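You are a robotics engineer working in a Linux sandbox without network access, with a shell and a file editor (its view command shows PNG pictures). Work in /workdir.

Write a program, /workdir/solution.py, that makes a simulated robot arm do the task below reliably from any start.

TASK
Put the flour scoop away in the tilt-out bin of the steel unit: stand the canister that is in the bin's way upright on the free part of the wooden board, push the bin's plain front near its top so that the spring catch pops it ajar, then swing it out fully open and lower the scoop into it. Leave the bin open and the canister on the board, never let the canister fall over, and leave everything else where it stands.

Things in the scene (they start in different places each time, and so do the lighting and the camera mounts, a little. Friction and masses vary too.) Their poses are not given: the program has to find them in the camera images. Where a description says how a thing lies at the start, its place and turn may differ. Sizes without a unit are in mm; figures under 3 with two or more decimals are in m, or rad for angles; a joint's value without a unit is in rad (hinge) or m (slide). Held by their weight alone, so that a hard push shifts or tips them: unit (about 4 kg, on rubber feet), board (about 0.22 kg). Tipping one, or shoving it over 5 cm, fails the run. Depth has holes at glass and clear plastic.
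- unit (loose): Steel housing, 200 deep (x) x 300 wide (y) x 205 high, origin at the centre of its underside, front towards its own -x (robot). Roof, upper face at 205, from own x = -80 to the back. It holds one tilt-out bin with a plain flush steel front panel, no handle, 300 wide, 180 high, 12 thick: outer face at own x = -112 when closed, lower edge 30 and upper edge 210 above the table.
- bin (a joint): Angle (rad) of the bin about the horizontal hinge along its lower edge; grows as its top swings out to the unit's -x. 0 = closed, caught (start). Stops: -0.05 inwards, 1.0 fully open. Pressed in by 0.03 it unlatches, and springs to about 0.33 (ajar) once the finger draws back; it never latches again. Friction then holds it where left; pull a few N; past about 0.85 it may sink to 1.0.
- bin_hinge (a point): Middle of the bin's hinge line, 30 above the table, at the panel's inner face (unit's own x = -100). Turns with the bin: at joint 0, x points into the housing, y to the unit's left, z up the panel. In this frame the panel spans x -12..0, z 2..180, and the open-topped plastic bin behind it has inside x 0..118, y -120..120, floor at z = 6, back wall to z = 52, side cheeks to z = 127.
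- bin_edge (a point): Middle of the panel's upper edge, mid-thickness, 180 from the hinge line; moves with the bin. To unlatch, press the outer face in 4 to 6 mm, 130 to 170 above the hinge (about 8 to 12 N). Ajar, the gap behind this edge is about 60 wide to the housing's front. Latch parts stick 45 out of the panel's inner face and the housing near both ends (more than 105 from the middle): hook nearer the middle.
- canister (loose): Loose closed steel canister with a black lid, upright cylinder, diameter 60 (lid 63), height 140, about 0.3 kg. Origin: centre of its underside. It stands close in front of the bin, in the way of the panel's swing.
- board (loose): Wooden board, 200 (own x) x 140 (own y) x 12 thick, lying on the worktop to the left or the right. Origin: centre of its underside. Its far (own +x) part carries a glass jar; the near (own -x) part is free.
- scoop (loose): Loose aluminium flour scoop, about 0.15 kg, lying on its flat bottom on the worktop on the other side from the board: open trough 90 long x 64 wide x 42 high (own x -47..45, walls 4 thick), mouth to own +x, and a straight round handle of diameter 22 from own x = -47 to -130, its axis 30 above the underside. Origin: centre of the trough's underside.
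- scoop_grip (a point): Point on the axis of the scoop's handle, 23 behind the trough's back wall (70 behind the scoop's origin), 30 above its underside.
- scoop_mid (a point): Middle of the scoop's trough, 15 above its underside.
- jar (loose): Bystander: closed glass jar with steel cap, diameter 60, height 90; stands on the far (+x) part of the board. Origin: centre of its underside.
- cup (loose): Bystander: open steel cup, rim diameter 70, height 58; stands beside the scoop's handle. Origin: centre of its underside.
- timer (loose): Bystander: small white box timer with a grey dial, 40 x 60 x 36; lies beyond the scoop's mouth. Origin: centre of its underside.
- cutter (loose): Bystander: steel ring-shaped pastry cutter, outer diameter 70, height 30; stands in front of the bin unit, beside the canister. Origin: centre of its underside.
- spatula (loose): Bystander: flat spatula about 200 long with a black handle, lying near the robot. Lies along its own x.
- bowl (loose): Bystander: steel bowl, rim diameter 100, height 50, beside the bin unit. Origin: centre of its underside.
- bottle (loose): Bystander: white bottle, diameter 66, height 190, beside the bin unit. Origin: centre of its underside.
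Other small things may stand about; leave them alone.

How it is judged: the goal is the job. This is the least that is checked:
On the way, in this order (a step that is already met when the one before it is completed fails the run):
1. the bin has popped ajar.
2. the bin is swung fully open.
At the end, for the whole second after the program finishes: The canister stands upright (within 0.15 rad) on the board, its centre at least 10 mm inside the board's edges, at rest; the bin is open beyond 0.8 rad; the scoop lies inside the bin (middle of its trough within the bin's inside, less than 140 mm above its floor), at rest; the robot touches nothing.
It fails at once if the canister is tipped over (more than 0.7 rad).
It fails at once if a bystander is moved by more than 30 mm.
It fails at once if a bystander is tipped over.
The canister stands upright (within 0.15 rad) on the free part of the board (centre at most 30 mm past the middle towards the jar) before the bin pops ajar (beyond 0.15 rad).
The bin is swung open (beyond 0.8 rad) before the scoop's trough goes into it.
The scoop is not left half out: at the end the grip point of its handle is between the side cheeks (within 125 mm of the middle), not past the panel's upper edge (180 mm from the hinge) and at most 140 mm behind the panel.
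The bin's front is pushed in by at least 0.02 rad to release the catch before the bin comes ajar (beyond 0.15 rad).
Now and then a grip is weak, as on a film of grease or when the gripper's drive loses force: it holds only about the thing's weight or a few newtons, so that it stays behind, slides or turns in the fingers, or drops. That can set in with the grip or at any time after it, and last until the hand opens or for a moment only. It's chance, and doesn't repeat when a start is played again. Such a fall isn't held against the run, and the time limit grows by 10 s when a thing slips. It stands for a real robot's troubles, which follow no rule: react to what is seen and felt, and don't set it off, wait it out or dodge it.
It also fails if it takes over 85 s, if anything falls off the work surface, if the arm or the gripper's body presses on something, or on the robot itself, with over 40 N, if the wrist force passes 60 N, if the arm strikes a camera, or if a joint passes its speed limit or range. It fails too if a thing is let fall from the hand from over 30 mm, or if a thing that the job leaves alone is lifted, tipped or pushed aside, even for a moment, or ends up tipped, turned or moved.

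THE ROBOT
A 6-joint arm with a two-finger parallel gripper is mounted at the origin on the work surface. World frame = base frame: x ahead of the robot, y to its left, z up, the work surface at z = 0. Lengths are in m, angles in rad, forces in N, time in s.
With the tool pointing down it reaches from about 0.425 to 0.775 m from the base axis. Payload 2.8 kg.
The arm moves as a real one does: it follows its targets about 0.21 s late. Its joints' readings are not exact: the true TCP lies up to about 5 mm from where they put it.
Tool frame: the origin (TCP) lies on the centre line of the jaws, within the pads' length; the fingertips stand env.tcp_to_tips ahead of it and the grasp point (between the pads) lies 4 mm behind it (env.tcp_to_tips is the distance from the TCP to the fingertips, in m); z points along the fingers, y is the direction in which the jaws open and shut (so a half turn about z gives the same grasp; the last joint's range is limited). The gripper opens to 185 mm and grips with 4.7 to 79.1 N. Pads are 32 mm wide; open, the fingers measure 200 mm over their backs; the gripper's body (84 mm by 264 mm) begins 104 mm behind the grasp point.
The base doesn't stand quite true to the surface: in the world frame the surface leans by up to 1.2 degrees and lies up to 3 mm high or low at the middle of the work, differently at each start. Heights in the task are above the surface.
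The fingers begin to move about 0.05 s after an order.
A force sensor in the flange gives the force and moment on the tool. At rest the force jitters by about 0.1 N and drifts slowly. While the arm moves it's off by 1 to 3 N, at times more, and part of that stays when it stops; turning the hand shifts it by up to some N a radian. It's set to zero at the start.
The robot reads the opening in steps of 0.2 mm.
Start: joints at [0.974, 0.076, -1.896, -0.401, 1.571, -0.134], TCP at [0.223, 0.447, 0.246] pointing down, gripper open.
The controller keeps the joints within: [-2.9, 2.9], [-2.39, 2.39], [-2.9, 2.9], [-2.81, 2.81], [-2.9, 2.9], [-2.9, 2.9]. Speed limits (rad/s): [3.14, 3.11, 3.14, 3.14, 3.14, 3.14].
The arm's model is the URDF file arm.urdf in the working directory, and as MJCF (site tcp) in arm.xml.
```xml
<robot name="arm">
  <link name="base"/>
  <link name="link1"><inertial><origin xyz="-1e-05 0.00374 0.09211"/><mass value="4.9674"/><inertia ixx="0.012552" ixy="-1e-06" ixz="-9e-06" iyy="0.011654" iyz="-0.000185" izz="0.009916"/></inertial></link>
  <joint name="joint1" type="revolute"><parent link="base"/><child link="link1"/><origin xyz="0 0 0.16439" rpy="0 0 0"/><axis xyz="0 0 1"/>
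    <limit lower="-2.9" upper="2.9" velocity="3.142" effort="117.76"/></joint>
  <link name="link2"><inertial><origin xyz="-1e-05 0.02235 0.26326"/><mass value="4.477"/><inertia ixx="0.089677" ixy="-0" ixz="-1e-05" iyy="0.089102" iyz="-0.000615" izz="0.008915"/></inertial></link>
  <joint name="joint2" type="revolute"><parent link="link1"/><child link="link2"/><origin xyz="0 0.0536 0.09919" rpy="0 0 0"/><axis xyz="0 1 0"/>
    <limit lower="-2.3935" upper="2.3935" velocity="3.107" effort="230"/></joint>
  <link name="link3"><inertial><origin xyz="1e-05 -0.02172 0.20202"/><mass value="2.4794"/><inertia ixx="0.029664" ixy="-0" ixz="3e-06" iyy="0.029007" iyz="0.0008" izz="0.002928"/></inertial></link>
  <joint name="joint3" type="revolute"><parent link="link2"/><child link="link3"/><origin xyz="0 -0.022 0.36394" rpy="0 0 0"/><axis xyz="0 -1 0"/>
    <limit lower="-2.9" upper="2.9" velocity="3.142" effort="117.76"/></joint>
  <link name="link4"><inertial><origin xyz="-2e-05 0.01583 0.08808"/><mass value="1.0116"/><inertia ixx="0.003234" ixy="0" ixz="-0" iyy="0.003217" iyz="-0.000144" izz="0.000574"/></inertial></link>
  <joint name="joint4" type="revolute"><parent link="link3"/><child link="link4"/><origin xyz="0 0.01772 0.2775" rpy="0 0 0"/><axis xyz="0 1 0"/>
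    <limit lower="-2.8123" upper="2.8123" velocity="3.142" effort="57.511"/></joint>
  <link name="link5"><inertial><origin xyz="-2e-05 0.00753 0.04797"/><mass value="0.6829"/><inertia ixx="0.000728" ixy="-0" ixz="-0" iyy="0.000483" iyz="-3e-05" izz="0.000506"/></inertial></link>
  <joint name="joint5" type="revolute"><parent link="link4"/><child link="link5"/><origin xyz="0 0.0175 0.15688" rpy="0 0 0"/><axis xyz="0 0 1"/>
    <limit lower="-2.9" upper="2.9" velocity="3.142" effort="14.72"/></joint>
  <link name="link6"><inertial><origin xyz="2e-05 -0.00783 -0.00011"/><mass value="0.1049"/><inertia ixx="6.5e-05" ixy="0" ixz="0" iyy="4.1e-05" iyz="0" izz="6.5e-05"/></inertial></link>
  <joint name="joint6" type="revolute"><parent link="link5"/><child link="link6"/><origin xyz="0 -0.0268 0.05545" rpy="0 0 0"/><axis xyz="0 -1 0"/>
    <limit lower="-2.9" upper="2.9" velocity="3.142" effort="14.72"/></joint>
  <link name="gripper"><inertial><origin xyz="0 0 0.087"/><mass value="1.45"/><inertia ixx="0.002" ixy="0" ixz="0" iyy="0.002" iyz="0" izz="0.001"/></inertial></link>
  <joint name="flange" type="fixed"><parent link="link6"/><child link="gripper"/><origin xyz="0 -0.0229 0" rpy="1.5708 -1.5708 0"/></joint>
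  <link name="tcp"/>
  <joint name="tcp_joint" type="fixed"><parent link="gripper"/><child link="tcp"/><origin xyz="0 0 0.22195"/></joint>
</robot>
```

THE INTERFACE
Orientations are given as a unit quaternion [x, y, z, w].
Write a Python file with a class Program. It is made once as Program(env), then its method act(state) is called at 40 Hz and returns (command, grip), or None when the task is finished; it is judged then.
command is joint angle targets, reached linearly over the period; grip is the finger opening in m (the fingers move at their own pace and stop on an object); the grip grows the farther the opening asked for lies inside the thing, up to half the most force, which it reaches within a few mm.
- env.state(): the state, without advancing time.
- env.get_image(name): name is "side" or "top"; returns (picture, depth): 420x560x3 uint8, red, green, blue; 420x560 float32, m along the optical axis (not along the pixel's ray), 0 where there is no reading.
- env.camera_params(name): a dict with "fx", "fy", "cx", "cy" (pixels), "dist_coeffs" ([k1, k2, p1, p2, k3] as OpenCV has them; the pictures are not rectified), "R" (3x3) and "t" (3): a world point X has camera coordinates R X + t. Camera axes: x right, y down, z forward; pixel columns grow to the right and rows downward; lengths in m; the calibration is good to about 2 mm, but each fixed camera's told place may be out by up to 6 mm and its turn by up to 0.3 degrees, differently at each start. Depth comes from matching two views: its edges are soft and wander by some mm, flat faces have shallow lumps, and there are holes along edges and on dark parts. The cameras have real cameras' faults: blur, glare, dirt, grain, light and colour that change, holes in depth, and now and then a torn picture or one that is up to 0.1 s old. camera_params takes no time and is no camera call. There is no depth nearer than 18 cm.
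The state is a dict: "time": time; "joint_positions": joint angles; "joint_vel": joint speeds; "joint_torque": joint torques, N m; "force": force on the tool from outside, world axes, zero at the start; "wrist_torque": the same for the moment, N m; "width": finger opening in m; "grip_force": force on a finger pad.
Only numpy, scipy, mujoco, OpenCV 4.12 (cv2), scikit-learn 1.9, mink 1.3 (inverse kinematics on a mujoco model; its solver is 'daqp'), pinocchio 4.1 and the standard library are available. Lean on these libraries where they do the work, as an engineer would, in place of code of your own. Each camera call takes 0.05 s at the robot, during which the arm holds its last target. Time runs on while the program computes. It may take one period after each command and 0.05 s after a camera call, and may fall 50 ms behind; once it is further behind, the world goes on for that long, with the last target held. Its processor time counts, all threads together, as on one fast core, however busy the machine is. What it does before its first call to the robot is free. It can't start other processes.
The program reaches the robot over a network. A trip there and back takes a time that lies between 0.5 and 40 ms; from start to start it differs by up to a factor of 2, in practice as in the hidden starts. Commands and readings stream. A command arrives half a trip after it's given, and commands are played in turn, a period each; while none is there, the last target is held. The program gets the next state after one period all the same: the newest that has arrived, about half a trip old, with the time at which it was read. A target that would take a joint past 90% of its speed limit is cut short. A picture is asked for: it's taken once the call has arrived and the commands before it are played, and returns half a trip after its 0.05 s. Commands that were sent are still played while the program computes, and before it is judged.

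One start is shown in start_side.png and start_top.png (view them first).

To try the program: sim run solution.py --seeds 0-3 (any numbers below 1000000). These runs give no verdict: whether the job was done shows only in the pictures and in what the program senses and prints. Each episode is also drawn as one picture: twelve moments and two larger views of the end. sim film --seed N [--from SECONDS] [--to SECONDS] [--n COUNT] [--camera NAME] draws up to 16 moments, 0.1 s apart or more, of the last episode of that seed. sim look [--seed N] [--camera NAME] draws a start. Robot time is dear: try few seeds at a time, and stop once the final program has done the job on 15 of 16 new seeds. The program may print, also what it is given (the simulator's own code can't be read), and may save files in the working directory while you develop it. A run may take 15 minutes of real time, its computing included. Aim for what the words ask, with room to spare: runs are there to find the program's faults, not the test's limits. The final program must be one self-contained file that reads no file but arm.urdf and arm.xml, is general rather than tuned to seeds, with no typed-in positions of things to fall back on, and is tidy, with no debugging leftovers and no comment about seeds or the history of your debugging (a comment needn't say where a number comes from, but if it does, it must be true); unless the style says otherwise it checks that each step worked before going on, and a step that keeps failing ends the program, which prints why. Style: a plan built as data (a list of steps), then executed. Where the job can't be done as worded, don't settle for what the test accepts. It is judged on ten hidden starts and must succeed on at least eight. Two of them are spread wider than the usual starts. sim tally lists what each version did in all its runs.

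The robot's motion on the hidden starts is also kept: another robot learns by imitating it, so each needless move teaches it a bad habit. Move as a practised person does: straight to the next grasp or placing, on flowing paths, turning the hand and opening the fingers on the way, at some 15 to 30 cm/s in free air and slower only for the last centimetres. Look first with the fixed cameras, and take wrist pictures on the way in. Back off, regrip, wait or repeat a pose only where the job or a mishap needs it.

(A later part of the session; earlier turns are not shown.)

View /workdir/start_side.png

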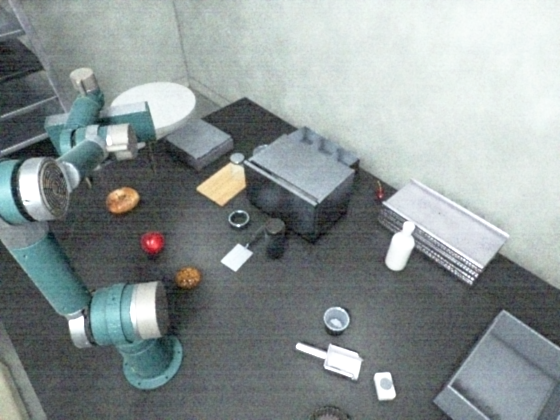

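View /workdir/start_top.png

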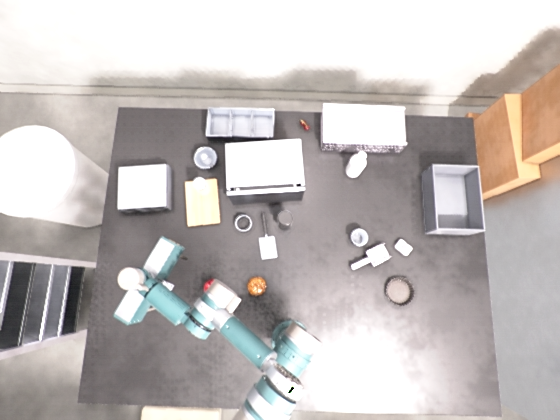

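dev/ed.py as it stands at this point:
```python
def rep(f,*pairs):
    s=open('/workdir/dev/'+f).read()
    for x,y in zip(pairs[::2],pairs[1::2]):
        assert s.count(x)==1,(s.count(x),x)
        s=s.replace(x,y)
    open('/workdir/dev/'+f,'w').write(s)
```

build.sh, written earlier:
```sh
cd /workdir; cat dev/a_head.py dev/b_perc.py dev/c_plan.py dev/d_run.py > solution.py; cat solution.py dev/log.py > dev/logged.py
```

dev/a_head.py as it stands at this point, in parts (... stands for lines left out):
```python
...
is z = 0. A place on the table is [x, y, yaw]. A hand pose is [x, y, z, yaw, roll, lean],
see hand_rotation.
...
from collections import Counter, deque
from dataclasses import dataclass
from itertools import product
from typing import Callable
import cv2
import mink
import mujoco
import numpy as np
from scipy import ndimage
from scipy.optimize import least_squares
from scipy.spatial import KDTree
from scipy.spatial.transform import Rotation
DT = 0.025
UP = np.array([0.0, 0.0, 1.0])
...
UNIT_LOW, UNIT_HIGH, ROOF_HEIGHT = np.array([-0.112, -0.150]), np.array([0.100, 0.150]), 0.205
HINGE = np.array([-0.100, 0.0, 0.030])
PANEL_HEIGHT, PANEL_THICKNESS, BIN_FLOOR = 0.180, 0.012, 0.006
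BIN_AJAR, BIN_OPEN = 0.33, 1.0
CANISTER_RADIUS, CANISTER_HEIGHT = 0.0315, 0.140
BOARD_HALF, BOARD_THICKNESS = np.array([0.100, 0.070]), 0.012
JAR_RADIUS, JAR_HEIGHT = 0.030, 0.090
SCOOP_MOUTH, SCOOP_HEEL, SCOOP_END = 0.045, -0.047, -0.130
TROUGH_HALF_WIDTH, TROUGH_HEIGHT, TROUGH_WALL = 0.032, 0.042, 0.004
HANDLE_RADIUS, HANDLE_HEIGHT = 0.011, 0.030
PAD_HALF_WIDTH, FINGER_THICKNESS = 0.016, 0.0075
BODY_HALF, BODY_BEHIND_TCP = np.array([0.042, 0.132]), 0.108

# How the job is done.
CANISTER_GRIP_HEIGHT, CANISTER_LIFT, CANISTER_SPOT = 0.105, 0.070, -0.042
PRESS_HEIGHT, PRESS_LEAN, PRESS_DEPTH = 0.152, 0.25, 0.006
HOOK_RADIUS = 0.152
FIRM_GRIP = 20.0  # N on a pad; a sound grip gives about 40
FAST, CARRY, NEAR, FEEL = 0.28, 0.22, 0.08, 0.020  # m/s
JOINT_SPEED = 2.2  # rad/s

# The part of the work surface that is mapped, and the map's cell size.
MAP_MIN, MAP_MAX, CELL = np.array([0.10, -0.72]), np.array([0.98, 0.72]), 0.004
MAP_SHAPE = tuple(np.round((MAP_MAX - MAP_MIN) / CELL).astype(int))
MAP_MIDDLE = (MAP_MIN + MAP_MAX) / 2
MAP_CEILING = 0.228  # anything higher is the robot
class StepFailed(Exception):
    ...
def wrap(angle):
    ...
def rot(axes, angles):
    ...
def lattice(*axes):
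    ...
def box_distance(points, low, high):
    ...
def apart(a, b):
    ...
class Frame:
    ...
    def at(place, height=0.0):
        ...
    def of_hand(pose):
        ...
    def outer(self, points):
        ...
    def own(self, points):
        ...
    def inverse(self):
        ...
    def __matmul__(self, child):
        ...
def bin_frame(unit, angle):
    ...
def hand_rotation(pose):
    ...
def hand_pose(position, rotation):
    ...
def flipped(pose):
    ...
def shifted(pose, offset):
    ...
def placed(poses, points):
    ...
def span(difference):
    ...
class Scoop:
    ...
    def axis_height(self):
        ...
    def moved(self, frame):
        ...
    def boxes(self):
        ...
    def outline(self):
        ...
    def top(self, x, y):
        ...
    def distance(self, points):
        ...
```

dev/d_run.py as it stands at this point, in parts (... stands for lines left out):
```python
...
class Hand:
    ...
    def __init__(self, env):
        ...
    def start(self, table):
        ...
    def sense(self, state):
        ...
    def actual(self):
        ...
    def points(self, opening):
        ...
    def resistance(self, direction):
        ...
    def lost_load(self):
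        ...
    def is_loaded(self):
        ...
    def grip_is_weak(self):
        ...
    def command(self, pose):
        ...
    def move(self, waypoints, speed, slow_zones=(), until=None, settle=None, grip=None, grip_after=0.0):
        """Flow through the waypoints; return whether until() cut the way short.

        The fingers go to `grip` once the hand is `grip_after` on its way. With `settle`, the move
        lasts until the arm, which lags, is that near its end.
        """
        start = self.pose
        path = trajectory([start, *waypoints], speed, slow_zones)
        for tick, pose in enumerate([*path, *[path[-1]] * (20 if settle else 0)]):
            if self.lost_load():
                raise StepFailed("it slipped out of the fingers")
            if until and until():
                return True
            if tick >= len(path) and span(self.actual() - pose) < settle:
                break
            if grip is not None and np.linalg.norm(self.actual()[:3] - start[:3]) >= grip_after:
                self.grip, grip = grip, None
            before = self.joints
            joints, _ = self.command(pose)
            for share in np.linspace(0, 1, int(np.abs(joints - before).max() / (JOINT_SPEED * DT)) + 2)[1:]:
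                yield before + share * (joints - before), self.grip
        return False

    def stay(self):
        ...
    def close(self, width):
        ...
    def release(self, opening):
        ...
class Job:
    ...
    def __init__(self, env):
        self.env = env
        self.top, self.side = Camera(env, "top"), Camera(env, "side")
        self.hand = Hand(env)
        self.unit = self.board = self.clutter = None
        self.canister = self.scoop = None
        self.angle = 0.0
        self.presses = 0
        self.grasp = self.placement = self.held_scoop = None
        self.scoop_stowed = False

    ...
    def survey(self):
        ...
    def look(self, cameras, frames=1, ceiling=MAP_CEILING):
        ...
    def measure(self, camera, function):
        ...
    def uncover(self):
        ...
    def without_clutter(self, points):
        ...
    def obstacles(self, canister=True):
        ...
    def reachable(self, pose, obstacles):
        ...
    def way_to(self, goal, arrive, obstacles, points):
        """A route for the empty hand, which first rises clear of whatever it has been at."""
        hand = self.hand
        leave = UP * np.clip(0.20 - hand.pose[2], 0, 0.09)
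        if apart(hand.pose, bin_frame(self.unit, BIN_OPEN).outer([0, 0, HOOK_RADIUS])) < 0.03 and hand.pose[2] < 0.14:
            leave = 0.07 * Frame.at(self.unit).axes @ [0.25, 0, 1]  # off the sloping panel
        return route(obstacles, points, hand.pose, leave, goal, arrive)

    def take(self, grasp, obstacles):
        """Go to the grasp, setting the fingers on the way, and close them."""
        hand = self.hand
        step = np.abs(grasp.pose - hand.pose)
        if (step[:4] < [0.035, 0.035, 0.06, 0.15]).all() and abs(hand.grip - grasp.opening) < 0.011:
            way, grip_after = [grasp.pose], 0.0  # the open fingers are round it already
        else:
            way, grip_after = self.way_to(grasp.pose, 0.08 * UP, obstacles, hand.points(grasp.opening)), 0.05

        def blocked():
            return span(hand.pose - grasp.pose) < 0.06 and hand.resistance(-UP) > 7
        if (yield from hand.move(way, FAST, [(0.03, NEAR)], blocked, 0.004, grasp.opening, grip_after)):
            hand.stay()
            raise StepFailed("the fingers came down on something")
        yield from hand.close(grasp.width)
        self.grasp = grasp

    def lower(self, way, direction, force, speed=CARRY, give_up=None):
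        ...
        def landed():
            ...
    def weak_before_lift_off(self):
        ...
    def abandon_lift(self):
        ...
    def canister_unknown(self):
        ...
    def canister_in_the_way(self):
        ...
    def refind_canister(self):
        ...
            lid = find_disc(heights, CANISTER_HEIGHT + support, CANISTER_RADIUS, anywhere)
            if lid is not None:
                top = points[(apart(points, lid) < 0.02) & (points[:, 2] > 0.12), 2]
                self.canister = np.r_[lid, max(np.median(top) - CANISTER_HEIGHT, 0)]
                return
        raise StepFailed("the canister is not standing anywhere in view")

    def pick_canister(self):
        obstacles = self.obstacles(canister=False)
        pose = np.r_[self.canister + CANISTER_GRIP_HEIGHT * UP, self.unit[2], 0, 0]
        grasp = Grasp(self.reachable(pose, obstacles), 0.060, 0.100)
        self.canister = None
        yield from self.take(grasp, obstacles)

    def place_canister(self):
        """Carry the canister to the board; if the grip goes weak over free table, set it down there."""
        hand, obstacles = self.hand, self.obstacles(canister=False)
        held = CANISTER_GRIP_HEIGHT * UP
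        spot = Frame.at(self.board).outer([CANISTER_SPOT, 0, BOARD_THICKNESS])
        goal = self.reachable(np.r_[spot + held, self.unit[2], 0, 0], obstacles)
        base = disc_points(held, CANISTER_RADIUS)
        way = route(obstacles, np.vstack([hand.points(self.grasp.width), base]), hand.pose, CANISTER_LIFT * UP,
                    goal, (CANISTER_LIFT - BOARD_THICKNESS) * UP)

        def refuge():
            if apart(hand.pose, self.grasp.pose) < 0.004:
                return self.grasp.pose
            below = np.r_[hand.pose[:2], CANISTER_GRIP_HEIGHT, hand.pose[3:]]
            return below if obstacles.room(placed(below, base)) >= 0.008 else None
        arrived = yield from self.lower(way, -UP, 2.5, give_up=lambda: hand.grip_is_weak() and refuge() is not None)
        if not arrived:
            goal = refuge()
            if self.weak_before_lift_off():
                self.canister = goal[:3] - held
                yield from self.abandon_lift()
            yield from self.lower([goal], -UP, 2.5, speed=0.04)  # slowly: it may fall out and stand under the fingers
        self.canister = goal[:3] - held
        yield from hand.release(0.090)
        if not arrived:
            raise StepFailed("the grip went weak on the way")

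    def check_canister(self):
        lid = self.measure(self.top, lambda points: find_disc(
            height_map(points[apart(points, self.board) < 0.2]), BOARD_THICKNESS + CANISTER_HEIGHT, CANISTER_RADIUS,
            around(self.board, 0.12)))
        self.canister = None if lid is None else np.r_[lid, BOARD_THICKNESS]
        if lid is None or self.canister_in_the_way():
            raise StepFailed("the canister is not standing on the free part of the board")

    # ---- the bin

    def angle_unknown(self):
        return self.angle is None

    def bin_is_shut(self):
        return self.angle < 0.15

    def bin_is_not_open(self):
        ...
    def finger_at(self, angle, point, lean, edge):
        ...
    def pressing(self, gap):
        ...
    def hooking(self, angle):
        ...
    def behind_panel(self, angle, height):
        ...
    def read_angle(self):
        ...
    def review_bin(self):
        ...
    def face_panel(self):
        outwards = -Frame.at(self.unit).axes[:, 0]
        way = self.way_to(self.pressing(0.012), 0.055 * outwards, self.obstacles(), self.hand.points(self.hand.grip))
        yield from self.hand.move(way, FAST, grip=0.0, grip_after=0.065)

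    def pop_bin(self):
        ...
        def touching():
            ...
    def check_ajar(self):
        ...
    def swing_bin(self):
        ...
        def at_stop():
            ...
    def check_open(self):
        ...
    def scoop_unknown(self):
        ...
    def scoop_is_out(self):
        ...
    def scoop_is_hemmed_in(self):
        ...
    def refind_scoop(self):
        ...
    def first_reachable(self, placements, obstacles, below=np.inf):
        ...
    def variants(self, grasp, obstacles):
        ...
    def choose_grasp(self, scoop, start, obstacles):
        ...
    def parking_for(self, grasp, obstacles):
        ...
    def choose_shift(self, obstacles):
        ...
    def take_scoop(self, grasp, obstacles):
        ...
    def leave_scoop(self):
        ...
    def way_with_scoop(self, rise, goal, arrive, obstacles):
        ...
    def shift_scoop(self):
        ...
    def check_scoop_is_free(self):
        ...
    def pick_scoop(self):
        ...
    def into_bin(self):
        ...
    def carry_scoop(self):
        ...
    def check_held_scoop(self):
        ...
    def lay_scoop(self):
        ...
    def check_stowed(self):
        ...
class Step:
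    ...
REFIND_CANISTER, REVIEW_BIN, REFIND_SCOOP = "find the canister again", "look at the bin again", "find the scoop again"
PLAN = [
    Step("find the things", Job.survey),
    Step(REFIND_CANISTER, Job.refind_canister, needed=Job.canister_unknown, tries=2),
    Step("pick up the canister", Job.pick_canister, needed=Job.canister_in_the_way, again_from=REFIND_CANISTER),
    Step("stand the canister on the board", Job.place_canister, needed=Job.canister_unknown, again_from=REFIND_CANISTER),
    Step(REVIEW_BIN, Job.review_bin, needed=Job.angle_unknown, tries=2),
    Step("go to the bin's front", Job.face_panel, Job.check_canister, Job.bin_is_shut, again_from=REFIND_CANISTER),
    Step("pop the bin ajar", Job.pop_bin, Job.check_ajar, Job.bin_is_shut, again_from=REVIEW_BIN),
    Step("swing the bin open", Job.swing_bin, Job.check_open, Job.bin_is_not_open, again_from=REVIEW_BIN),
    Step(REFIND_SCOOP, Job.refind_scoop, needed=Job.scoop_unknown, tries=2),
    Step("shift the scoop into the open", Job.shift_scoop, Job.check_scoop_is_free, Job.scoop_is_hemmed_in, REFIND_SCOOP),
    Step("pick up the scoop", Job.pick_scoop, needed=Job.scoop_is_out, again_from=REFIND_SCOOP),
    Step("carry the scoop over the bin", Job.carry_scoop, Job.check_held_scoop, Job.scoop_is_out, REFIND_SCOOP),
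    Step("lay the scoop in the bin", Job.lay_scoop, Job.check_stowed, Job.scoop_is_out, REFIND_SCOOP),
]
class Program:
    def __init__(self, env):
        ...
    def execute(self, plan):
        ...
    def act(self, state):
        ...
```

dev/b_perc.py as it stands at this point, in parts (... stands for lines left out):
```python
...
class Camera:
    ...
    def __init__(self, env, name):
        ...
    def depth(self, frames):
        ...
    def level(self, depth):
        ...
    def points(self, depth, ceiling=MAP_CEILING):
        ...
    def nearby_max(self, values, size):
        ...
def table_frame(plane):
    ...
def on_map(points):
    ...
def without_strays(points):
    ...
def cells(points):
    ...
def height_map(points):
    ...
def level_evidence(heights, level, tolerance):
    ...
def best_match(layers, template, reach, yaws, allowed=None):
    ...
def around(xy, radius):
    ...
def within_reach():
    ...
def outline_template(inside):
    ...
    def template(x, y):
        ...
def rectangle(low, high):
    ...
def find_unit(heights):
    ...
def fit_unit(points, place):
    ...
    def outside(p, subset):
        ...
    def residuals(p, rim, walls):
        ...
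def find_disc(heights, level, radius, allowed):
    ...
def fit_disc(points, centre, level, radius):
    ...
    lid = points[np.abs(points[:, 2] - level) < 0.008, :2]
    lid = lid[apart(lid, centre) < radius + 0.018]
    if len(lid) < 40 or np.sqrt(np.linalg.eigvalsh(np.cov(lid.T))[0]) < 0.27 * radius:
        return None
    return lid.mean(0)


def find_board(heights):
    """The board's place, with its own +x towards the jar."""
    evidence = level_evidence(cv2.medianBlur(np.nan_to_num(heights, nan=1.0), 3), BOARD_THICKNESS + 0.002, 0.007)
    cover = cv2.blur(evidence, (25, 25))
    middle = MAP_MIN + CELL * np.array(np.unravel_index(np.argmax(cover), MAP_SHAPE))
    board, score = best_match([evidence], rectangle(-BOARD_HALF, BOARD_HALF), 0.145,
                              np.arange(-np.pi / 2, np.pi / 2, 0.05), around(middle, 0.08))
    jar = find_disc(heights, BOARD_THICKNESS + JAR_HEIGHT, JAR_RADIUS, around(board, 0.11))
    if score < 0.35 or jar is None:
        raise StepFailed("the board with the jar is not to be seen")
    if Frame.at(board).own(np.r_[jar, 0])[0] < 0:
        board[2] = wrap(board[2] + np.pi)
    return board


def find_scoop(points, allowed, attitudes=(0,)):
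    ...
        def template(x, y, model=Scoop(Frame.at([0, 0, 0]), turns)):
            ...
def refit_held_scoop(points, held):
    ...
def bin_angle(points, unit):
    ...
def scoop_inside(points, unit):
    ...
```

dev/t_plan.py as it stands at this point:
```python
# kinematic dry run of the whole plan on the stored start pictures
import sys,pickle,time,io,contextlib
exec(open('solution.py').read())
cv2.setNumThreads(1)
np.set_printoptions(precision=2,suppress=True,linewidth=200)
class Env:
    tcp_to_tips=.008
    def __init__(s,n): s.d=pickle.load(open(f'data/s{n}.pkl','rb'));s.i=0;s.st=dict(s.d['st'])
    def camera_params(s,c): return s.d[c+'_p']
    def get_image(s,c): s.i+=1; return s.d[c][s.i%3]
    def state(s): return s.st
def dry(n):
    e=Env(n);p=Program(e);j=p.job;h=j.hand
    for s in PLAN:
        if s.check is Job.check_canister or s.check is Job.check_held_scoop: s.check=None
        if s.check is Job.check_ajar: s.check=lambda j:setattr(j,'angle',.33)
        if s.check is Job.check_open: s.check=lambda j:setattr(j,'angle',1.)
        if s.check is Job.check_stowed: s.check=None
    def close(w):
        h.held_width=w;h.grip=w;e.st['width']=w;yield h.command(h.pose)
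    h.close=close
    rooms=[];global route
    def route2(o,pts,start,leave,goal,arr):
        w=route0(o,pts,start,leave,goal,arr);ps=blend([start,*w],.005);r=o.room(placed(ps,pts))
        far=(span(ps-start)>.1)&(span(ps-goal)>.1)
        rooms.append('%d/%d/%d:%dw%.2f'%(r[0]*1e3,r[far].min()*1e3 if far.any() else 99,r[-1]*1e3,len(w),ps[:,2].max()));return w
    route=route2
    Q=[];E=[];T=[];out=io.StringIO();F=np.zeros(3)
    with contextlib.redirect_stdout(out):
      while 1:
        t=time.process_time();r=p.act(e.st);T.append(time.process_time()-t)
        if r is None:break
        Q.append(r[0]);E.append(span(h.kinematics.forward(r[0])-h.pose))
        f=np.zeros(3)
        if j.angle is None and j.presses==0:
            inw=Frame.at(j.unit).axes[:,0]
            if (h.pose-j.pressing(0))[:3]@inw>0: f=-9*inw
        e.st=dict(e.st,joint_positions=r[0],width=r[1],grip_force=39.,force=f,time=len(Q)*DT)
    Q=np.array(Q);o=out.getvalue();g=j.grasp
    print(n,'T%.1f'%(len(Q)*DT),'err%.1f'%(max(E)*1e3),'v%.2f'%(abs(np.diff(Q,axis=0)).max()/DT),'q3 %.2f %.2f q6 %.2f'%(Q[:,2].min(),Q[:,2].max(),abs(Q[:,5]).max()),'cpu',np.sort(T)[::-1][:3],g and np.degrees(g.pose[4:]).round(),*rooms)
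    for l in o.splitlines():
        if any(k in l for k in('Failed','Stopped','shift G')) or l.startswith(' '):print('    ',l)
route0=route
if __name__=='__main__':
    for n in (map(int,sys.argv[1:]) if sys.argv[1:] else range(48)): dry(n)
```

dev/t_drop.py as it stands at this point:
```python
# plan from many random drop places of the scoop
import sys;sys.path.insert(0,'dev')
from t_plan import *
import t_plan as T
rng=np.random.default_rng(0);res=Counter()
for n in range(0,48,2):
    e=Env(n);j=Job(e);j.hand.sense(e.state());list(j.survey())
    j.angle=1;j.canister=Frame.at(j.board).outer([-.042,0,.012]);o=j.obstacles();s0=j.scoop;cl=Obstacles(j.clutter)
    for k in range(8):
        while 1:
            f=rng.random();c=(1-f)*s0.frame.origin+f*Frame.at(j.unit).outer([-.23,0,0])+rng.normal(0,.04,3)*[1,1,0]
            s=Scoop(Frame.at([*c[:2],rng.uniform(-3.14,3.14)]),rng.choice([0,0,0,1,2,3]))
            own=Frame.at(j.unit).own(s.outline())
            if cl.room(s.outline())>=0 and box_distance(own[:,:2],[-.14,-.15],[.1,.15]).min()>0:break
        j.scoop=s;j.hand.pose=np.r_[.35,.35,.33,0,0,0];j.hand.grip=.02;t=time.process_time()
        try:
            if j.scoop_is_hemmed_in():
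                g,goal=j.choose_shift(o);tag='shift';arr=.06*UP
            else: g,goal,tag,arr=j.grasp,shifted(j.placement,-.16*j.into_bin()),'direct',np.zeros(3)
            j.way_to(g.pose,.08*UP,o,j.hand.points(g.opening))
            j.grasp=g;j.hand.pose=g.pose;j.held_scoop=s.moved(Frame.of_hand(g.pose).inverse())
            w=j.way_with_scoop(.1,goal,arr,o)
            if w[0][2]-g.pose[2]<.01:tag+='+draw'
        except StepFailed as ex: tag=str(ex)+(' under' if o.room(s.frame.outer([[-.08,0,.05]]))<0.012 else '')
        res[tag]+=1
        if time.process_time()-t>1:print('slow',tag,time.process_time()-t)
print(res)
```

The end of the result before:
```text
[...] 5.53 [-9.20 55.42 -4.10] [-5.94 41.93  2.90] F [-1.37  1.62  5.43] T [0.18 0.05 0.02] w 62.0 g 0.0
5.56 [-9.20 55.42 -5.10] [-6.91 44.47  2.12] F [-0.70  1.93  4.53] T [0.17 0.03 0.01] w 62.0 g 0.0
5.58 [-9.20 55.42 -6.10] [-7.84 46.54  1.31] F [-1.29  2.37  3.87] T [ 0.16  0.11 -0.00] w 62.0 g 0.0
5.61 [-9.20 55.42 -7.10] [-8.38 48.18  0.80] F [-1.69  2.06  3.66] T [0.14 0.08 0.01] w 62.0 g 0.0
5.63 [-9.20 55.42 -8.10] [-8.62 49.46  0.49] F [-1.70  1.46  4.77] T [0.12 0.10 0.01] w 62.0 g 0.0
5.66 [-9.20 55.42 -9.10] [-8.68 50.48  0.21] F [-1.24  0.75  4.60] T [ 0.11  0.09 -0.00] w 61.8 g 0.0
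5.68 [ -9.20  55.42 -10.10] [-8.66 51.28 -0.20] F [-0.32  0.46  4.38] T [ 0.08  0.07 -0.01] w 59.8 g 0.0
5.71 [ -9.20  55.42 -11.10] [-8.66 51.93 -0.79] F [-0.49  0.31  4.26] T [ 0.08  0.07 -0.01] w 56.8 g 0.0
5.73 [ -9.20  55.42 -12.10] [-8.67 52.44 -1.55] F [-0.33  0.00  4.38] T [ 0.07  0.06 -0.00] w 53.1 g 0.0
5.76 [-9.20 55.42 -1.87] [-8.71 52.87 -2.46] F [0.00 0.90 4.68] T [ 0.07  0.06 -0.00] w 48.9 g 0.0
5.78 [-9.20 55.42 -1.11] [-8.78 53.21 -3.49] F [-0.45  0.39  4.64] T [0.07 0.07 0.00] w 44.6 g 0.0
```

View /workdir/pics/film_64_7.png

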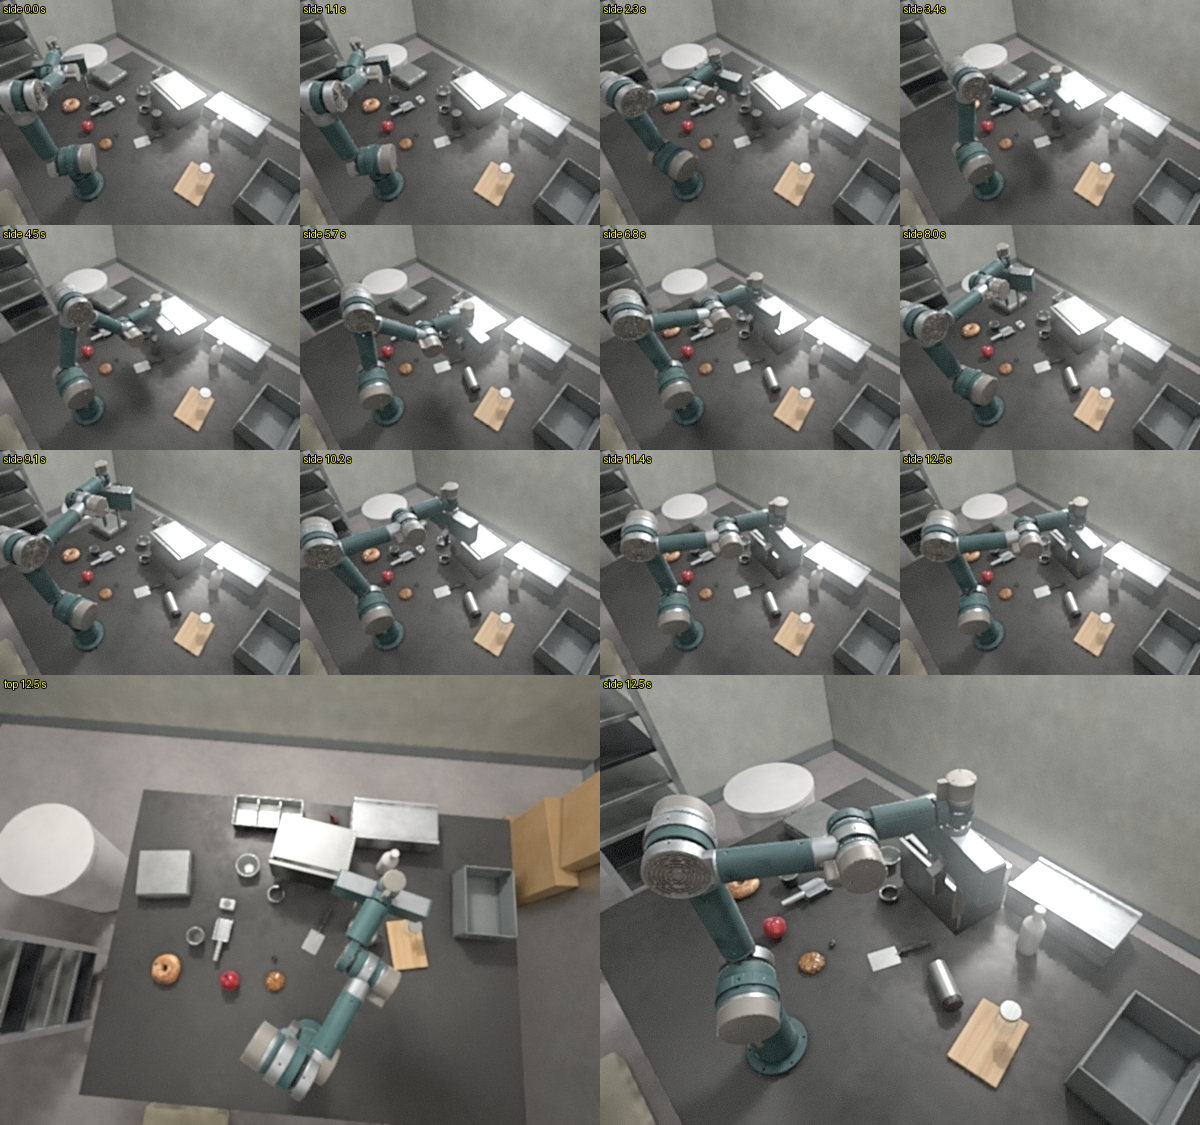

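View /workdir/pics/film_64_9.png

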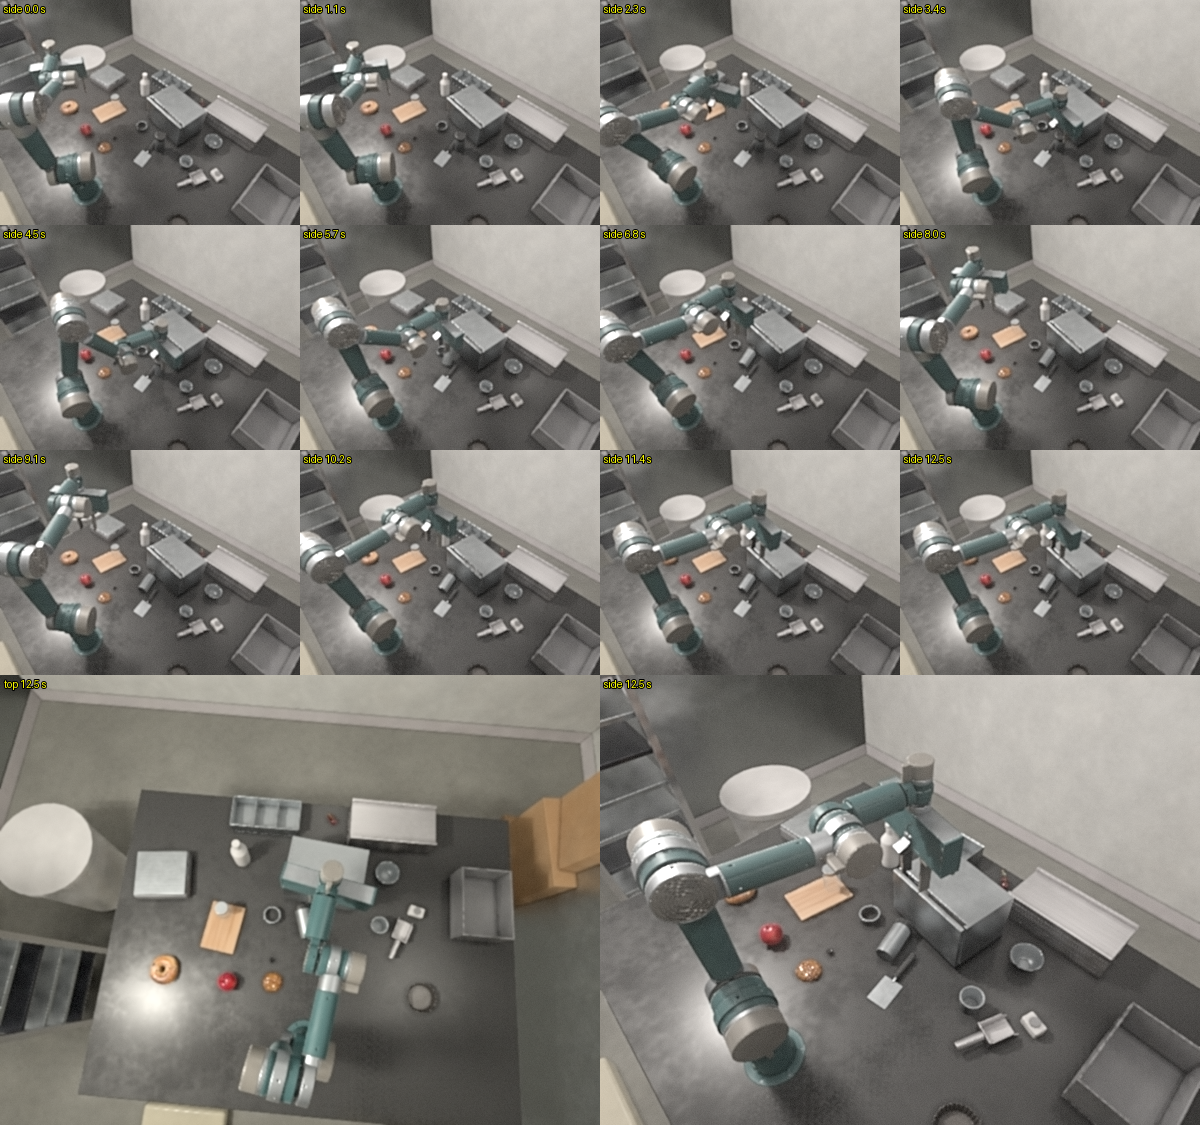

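```bash
cd /workdir; python3 - <<'E'
import sys;sys.path.insert(0,'dev')
from ed import rep
rep('a_head.py','CANISTER_GRIP_HEIGHT, CANISTER_LIFT, CANISTER_SPOT = 0.105, 0.070, -0.042','''CANISTER_GRIP_HEIGHTS = (0.060, 0.075, 0.090, 0.105)  # the lowest that leaves room for the gripper's body is used
CANISTER_LIFT, CANISTER_SPOT = 0.045, -0.042''','0.28, 0.22, 0.08','0.28, 0.20, 0.08')
s=open('dev/d_run.py').read()
def cut(a,b,new):
    global s
    i=s.index(a);j=s.index(b,i);s=s[:i]+new+s[j:]
cut('    def pick_canister','    def check_canister','''    def pick_canister(self):
        """Take the canister low down: carried low, it then stays between the fingers if it slides to the table."""
        obstacles = self.obstacles()
        spot = Frame.at(self.board).outer([CANISTER_SPOT, 0, BOARD_THICKNESS])
        for self.grip_height in CANISTER_GRIP_HEIGHTS:
            poses = np.array([np.r_[base + self.grip_height * UP, self.unit[2], 0, 0] for base in (self.canister, spot)])
            if obstacles.room(placed(poses, BODY_POINTS)).min() >= 0.016:
                break
        grasp, self.placement = [self.reachable(pose, obstacles) for pose in poses]
        self.canister = None
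        yield from self.take(Grasp(grasp, 0.060, 0.100), obstacles, 0.22 - grasp[2])

    def place_canister(self):
        """Carry the canister to the board; if the grip fails over free table, set it down there."""
        hand, obstacles = self.hand, self.obstacles(canister=False)
        held, start, goal = self.grip_height * UP, self.grasp.pose, self.placement
        base = disc_points(held, CANISTER_RADIUS)
        way = route(obstacles, np.vstack([hand.points(self.grasp.width), base]), hand.pose, CANISTER_LIFT * UP,
                    goal, (CANISTER_LIFT - BOARD_THICKNESS) * UP)
        stayed_behind = None

        def refuge():
            if apart(hand.pose, start) < 0.004:
                return start
            below = np.r_[hand.pose[:2], self.grip_height, hand.pose[3:]]
            return below if stayed_behind or obstacles.room(placed(below, base)) >= 0.008 else None

        def give_up():
            nonlocal stayed_behind
            if stayed_behind is None and hand.actual()[2] > start[2] + 0.03:
                stayed_behind = still_standing(self.look([self.side]), start[:3] - held)
            return stayed_behind or (hand.grip_is_weak() and refuge() is not None)
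        arrived = yield from self.lower(way, -UP, 2.5, give_up=give_up)
        if not arrived:
            goal = refuge()
            if self.weak_before_lift_off():
                self.canister = start[:3] - held
                yield from self.abandon_lift()
            yield from self.lower([goal], -UP, 2.5, speed=0.05)
        self.canister = goal[:3] - held
        yield from hand.release(0.090)
        if not arrived:
            raise StepFailed("the grip did not hold on the way")

''')
open('dev/d_run.py','w').write(s)
rep('d_run.py','def take(self, grasp, obstacles):','def take(self, grasp, obstacles, from_above=0.08):',
'self.way_to(grasp.pose, 0.08 * UP, obstacles','self.way_to(grasp.pose, from_above * UP, obstacles',
'np.clip(0.20 - hand.pose[2], 0, 0.09)','np.clip(0.21 - hand.pose[2], 0, 0.09 if self.angle else 0.15)',
'grip=0.0, grip_after=0.065','grip=0.0, grip_after=0.11',
'        self.grasp = self.placement = self.held_scoop = None','        self.grasp = self.placement = self.grip_height = self.held_scoop = None',
'''            if grip is not None and np.linalg.norm(self.actual()[:3] - start[:3]) >= grip_after:''','''            if grip is not None and (tick == len(path) - 1 or np.linalg.norm(self.actual()[:3] - start[:3]) >= grip_after):''')
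rep('b_perc.py','def find_board','''def still_standing(points, base):
    """Whether the canister's foot is seen at `base`, rather than the table that was under it."""
    distance, height = apart(points, base), points[:, 2] - base[2]
    foot = (distance < CANISTER_RADIUS + 0.01) & (height > 0.007) & (height < 0.022)
    bare = (distance < CANISTER_RADIUS - 0.008) & (height < 0.005)
    print("standing", foot.sum(), bare.sum())
    return foot.sum() >= 25 and bare.sum() < 6


def find_board''')
rep('t_plan.py',"    def close(w):","    global still_standing;still_standing=lambda *a:False\n    def close(w):","'T%.1f'%(len(Q)*DT)","j.grip_height,'T%.1f'%(len(Q)*DT)")
rep('t_drop.py',"        res[tag]+=1","""        if 'no room' in tag:
            gs=shifting_grasps(s,o,.008);tag+=' nograsp' if not gs else ' unreach' if not any(list(j.variants(g,o)) for g in gs[:12]) else ' nopark'
            if 'unreach' in tag and any(list(j.variants(g,o)) for g in gs): tag+=' later'
            tag+=' t%d'%(s.quarter_turns>0)
        res[tag]+=1""","print(res)","for k in sorted(res):print(k,res[k])")
E
sh dev/build.sh; export OMP_NUM_THREADS=1 OPENBLAS_NUM_THREADS=1; python3 dev/t_plan.py | cut -c1-190; python3 dev/t_drop.py
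```

```text
0 0.105 T23.3 err0.0 v1.69 q3 -2.23 -0.73 q6 2.68 cpu [0.26 0.1  0.03] [-10.  22.] 28/28/20:2w0.24 20/20/-4:3w0.15 16/28/8:3w0.20 -4/20/28:3w0.21 28/20/24:3w0.29
1 0.105 T22.4 err0.0 v1.14 q3 -2.38 -1.32 q6 1.49 cpu [0.26 0.09 0.05] [-10.   2.] 28/28/20:2w0.24 12/28/-4:3w0.17 16/28/8:3w0.20 -4/24/20:3w0.25 20/28/24:3w0.33
2 0.105 T21.2 err0.0 v1.32 q3 -2.44 -1.62 q6 0.59 cpu [0.25 0.03 0.02] [ 0. 22.] 28/28/20:2w0.24 20/28/-4:3w0.15 20/28/8:3w0.20 -4/20/28:4w0.18 28/24/24:3w0.28
3 0.105 T21.3 err0.0 v1.26 q3 -2.54 -1.64 q6 0.52 cpu [0.25 0.09 0.04] [-28.  22.] 28/28/20:2w0.25 12/20/-4:4w0.15 16/24/4:3w0.25 -4/16/12:3w0.23 20/20/24:2w0.30
4 0.105 T20.7 err0.0 v1.32 q3 -2.27 -1.69 q6 0.72 cpu [0.26 0.04 0.04] [-28.  22.] 28/28/20:2w0.25 20/28/-4:3w0.17 16/28/8:3w0.23 -4/24/24:3w0.21 24/24/24:3w0.31
5 0.105 T22.8 err0.0 v1.42 q3 -2.23 -1.05 q6 2.31 cpu [0.25 0.07 0.06] [ 0. 22.] 28/28/20:2w0.24 20/20/-4:3w0.15 16/28/4:3w0.20 -4/24/28:3w0.23 28/28/24:3w0.33
6 0.105 T20.8 err0.0 v2.19 q3 -2.64 -1.30 q6 0.47 cpu [0.26 0.06 0.02] [-10.  12.] 28/28/20:2w0.24 20/20/-4:4w0.15 20/24/8:3w0.25 -4/20/16:3w0.18 16/16/24:2w0.30
7 0.105 T22.3 err0.0 v1.32 q3 -2.53 -1.52 q6 0.98 cpu [0.25 0.03 0.03] [ 0. 22.] 28/28/20:2w0.24 20/28/-4:3w0.17 16/28/8:3w0.20 -4/28/20:4w0.17 24/24/24:2w0.28
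8 0.105 T22.7 err0.0 v1.33 q3 -2.34 -1.46 q6 2.12 cpu [0.25 0.06 0.03] [ 0. 12.] 28/28/20:2w0.24 8/20/-4:4w0.15 16/24/4:3w0.23 -4/24/24:3w0.23 24/24/28:3w0.28
9 0.105 T22.5 err0.0 v1.53 q3 -2.48 -1.72 q6 0.79 cpu [0.26 0.04 0.03] [ 0. 22.] 28/28/20:2w0.25 12/28/-4:3w0.17 16/28/8:3w0.23 -4/28/28:3w0.21 24/16/24:3w0.28
10 0.105 T22.5 err0.0 v1.05 q3 -2.41 -1.58 q6 1.79 cpu [0.28 0.04 0.03] [-10.  22.] 28/28/20:2w0.24 12/16/-4:3w0.17 20/28/4:3w0.20 -4/20/20:4w0.18 20/24/24:3w0.29
11 0.105 T21.3 err0.0 v1.97 q3 -2.66 -1.89 q6 0.81 cpu [0.28 0.08 0.08] [ 0. 22.] 28/28/20:2w0.25 20/20/-4:4w0.15 16/24/8:3w0.23 -4/28/28:3w0.21 28/24/24:3w0.28
12 0.105 T21.9 err0.0 v1.61 q3 -2.18 -0.67 q6 2.64 cpu [0.27 0.1  0.02] [  0. -22.] 28/28/20:2w0.25 20/28/-4:4w0.17 16/24/4:3w0.20 -4/28/28:3w0.21 24/24/28:3w0.29
13 0.105 T21.4 err0.0 v2.11 q3 -2.69 -1.52 q6 0.65 cpu [0.27 0.14 0.1 ] [-10.  22.] 28/28/20:2w0.24 12/20/-4:4w0.15 16/24/8:3w0.23 -4/28/20:3w0.21 20/28/24:2w0.30
14 0.105 T26.9 err0.0 v1.30 q3 -2.38 -0.62 q6 2.53 cpu [0.27 0.13 0.04] [ 0. 22.] 28/28/20:2w0.25 20/20/-4:3w0.15 16/28/8:3w0.20 -4/24/12:4w0.25 12/28/20:3w0.11 20/16/24:3w0.28
     shift Grasp(pose=array([ 0.62, -0.23,  0.03, -3.09, -0.63, -0.  ]), width=0.022, opening=0.046, cost=np.float64(1.4420000000000002)) [ 0.46 -0.31  0.03 -3.09 -0.63  0.  ]
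15 0.105 T22.9 err0.0 v1.37 q3 -2.25 -0.94 q6 2.35 cpu [0.27 0.09 0.07] [ 0. 12.] 28/28/20:2w0.24 20/28/-4:3w0.17 16/28/4:3w0.20 -4/20/16:3w0.23 16/24/28:3w0.28
16 0.105 T21.2 err0.0 v1.19 q3 -2.58 -1.77 q6 0.88 cpu [0.29 0.04 0.03] [ 0. 22.] 28/28/20:2w0.25 12/20/-4:4w0.15 16/24/8:3w0.23 -4/24/28:4w0.17 28/20/24:3w0.28
17 0.105 T22.3 err0.0 v1.08 q3 -2.45 -1.54 q6 1.11 cpu [0.31 0.05 0.03] [ 0. 22.] 28/28/20:2w0.24 20/20/-4:3w0.15 16/28/8:3w0.20 -4/28/28:4w0.18 28/16/24:3w0.28
18 0.105 T23.2 err0.0 v2.09 q3 -2.53 -0.61 q6 2.70 cpu [0.31 0.08 0.06] [ 20. -22.] 28/28/20:2w0.25 20/28/-4:3w0.17 16/28/4:3w0.20 -4/24/16:3w0.25 16/20/24:3w0.29
19 0.105 T22.9 err0.0 v1.23 q3 -2.20 -1.37 q6 2.19 cpu [0.27 0.1  0.04] [-20.  22.] 28/28/20:2w0.24 20/24/-4:3w0.15 16/28/4:3w0.20 -4/24/28:3w0.23 28/16/24:3w0.29
20 0.06 T29.8 err0.0 v1.85 q3 -2.45 -1.15 q6 2.75 cpu [0.28 0.12 0.04] [ -0. -22.] 28/20/16:2w0.25 16/28/-4:3w0.13 12/16/8:4w0.21 -4/20/24:4w0.21 24/28/20:3w0.11 8/28/28:3w0.11 20/24/28:2w0.
     shift Grasp(pose=array([ 0.61, -0.41,  0.03,  1.28, -0.  ,  0.  ]), width=0.08700000000000001, opening=0.118, cost=np.float64(0.4395)) [ 0.41 -0.45  0.03  0.78  0.    0.  ]
21 0.105 T22.0 err0.0 v1.05 q3 -2.36 -1.73 q6 1.30 cpu [0.28 0.05 0.02] [ 0. 22.] 28/28/20:2w0.24 20/99/-4:3w0.15 16/28/8:3w0.23 -4/28/28:3w0.21 24/20/24:3w0.28
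22 0.105 T21.8 err0.0 v1.01 q3 -2.26 -1.66 q6 0.70 cpu [0.26 0.06 0.04] [ 0. 22.] 28/28/20:2w0.25 20/20/-4:3w0.15 16/28/8:3w0.23 -4/24/28:3w0.23 28/24/24:3w0.28
23 0.105 T22.8 err0.0 v1.47 q3 -2.51 -0.68 q6 2.68 cpu [0.27 0.12 0.03] [ -0. -22.] 28/28/20:2w0.25 16/20/-4:4w0.15 16/20/8:3w0.23 -4/24/28:3w0.23 28/24/28:3w0.29
24 0.105 T21.8 err0.0 v1.18 q3 -2.41 -1.41 q6 1.82 cpu [0.27 0.07 0.06] [ 0. 22.] 28/28/20:2w0.25 20/20/-4:3w0.15 16/28/8:3w0.20 -4/28/24:3w0.25 24/20/24:3w0.28
25 0.105 T22.2 err0.0 v1.51 q3 -2.26 -1.37 q6 2.34 cpu [0.26 0.04 0.03] [ 0. 22.] 28/28/20:2w0.25 20/24/-4:3w0.15 16/28/4:3w0.20 -4/20/28:4w0.18 28/20/24:2w0.28
26 0.105 T22.6 err0.0 v1.29 q3 -2.50 -1.39 q6 1.65 cpu [0.27 0.07 0.07] [ 0. 22.] 28/28/20:2w0.25 12/28/-4:3w0.17 16/28/4:3w0.20 -4/28/28:3w0.25 28/28/24:3w0.33
27 0.105 T22.0 err0.0 v1.23 q3 -2.43 -1.49 q6 1.12 cpu [0.27 0.06 0.03] [0. 2.] 28/28/20:2w0.25 16/24/-4:3w0.15 16/28/8:3w0.23 -4/16/24:4w0.17 24/24/20:2w0.28
28 0.105 T23.2 err0.0 v1.65 q3 -2.38 -1.02 q6 2.75 cpu [0.27 0.14 0.03] [ -0. -22.] 28/28/20:2w0.25 20/28/-4:3w0.17 16/28/8:3w0.20 -4/24/28:3w0.23 28/20/28:3w0.29
29 0.105 T22.7 err0.0 v1.00 q3 -2.35 -1.31 q6 1.68 cpu [0.28 0.06 0.03] [0. 2.] 28/28/20:2w0.26 20/28/-4:4w0.17 16/20/8:4w0.21 -4/28/20:3w0.21 20/20/20:3w0.28
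30 0.105 T22.2 err0.0 v1.27 q3 -2.39 -1.46 q6 0.56 cpu [0.29 0.04 0.03] [ 0. 22.] 28/28/20:2w0.26 20/28/-4:4w0.17 16/24/8:3w0.23 -4/28/28:3w0.21 24/20/24:3w0.28
31 0.105 T23.2 err0.0 v1.18 q3 -2.46 -1.65 q6 1.36 cpu [0.28 0.06 0.05] [ 0. 22.] 28/28/20:2w0.25 20/24/-4:3w0.17 16/28/8:3w0.23 -4/24/28:3w0.23 28/28/24:3w0.33
32 0.105 T22.4 err0.0 v1.22 q3 -2.17 -1.55 q6 1.94 cpu [0.27 0.05 0.04] [ 0. 22.] 28/28/20:2w0.24 20/20/-4:3w0.15 16/28/8:3w0.23 -4/20/28:3w0.21 28/24/24:3w0.28
33 0.105 T21.7 err3.5 v2.17 q3 -2.60 -1.58 q6 0.64 cpu [0.27 0.06 0.03] [-28.  22.] 28/28/20:2w0.24 20/24/-4:4w0.15 16/24/8:3w0.25 -4/24/20:3w0.21 20/20/24:3w0.29
34 0.105 T27.4 err3.6 v2.04 q3 -2.34 -0.73 q6 0.92 cpu [0.25 0.09 0.03] [ 0. 22.] 28/28/20:2w0.25 20/28/-4:3w0.17 16/28/8:3w0.23 -4/28/12:3w0.25 12/24/28:3w0.11 28/28/28:3w0.11 28/20/24:3w0.
     shift Grasp(pose=array([ 0.6 ,  0.41,  0.03,  0.77, -0.16, -0.21]), width=0.064, opening=0.092, cost=np.float64(0.9890000000000001)) [ 0.4   0.53  0.03  0.77 -0.16 -0.21]
35 0.105 T22.8 err0.0 v1.12 q3 -2.19 -1.55 q6 2.00 cpu [0.26 0.05 0.02] [-0. 22.] 28/28/20:2w0.24 20/28/-4:3w0.17 16/28/8:3w0.23 -4/28/28:3w0.21 28/20/24:3w0.28
36 0.105 T20.9 err0.0 v1.68 q3 -2.47 -1.61 q6 0.54 cpu [0.26 0.04 0.03] [ 0. 22.] 28/28/20:2w0.24 20/20/-4:4w0.15 16/24/8:3w0.23 -4/20/20:4w0.18 20/24/24:3w0.30
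37 0.105 T22.2 err0.0 v1.11 q3 -2.40 -1.47 q6 1.31 cpu [0.26 0.04 0.03] [ 0. 22.] 28/28/20:2w0.25 20/24/-4:4w0.15 16/28/8:3w0.23 -4/20/28:4w0.18 28/20/24:3w0.28
38 0.105 T22.1 err0.0 v1.16 q3 -2.15 -1.43 q6 2.75 cpu [0.26 0.12 0.02] [ -0. -22.] 28/28/20:2w0.25 20/24/-4:4w0.15 16/28/8:3w0.23 -4/20/28:4w0.18 28/24/28:2w0.29
39 0.105 T29.1 err0.0 v1.92 q3 -2.36 -1.00 q6 2.46 cpu [0.27 0.12 0.03] [ 0. 22.] 28/28/20:2w0.24 8/20/-4:3w0.15 16/28/8:3w0.23 -4/24/24:4w0.25 24/28/24:3w0.11 28/28/28:3w0.11 24/20/24:3w0.2
     shift Grasp(pose=array([ 0.65, -0.27,  0.03, -1.6 ,  0.  , -0.26]), width=0.08700000000000001, opening=0.118, cost=np.float64(0.6495)) [ 0.45 -0.39  0.03 -1.6   0.   -0.26]
40 0.105 T21.7 err0.0 v1.25 q3 -2.45 -1.81 q6 1.11 cpu [0.26 0.07 0.07] [ 0. 22.] 28/28/20:2w0.24 20/20/-4:3w0.15 16/28/8:3w0.20 -4/24/16:3w0.25 16/16/24:3w0.28
41 0.105 T21.3 err0.0 v1.79 q3 -2.54 -1.78 q6 2.37 cpu [0.25 0.04 0.02] [ 0. 22.] 28/28/20:2w0.25 16/28/-4:4w0.17 16/28/4:3w0.20 -4/20/28:4w0.18 28/24/24:3w0.28
42 0.105 T27.6 err0.0 v1.29 q3 -2.21 -0.98 q6 2.22 cpu [0.25 0.11 0.03] [ 0. 12.] 28/28/20:2w0.24 20/28/-4:3w0.17 16/28/8:3w0.23 -4/28/16:3w0.23 28/24/20:3w0.11 4/99/16:3w0.11 24/20/24:3w0.2
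     shift Grasp(pose=array([ 0.51, -0.29,  0.03, -2.38,  0.  , -0.  ]), width=0.064, opening=0.092, cost=np.float64(0.09)) [ 0.51 -0.45  0.03 -2.88  0.    0.  ]
43 0.105 T22.2 err0.0 v1.24 q3 -2.40 -1.63 q6 0.77 cpu [0.26 0.05 0.03] [ 0. 22.] 28/28/20:2w0.25 20/28/-4:4w0.17 16/28/8:3w0.23 -4/28/28:3w0.21 28/16/24:3w0.28
44 0.105 T22.3 err0.0 v1.50 q3 -2.47 -1.52 q6 2.21 cpu [0.27 0.05 0.04] [ 0. 22.] 28/28/20:2w0.26 20/20/-4:4w0.17 0/12/8:3w0.25 -4/20/24:3w0.21 24/24/24:3w0.28
45 0.105 T21.5 err0.0 v1.08 q3 -2.46 -1.76 q6 0.94 cpu [0.28 0.06 0.04] [ 0. 22.] 28/28/20:2w0.24 20/28/-4:3w0.17 16/28/8:3w0.20 -4/16/28:3w0.21 28/20/24:3w0.28
46 0.105 T28.7 err0.0 v1.84 q3 -2.60 -0.95 q6 2.58 cpu [0.28 0.1  0.04] [ 0. 12.] 28/28/20:2w0.25 20/20/-4:3w0.17 16/28/8:3w0.23 -4/20/28:4w0.18 16/20/28:4w0.11 28/99/24:3w0.11 28/20/24:3w0.
     shift Grasp(pose=array([ 0.34, -0.23,  0.03, -3.21,  0.  , -0.  ]), width=0.064, opening=0.092, cost=np.float64(0.15000000000000002)) [ 0.5  -0.39  0.03 -3.21  0.    0.  ]
47 0.105 T23.3 err0.0 v1.28 q3 -2.36 -1.33 q6 1.73 cpu [0.26 0.06 0.04] [ 0. 22.] 28/28/20:2w0.25 20/24/-4:4w0.15 16/24/8:3w0.25 -4/28/16:3w0.21 16/20/24:3w0.28
direct 57
direct+draw 21
shift 24
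shift+draw 4
there is no clear way 9
there is no clear way under 2
there is no room to take hold of the scoop nograsp t0 4
there is no room to take hold of the scoop nograsp t1 16
there is no room to take hold of the scoop nopark t1 3
there is no room to take hold of the scoop under nograsp t0 16
there is no room to take hold of the scoop under nograsp t1 21
there is no room to take hold of the scoop under unreach t0 1
there is no room to take hold of the scoop unreach later t0 6
there is no room to take hold of the scoop unreach later t1 3
there is no room to take hold of the scoop unreach t0 2
there is no room to take hold of the scoop unreach t1 3
```

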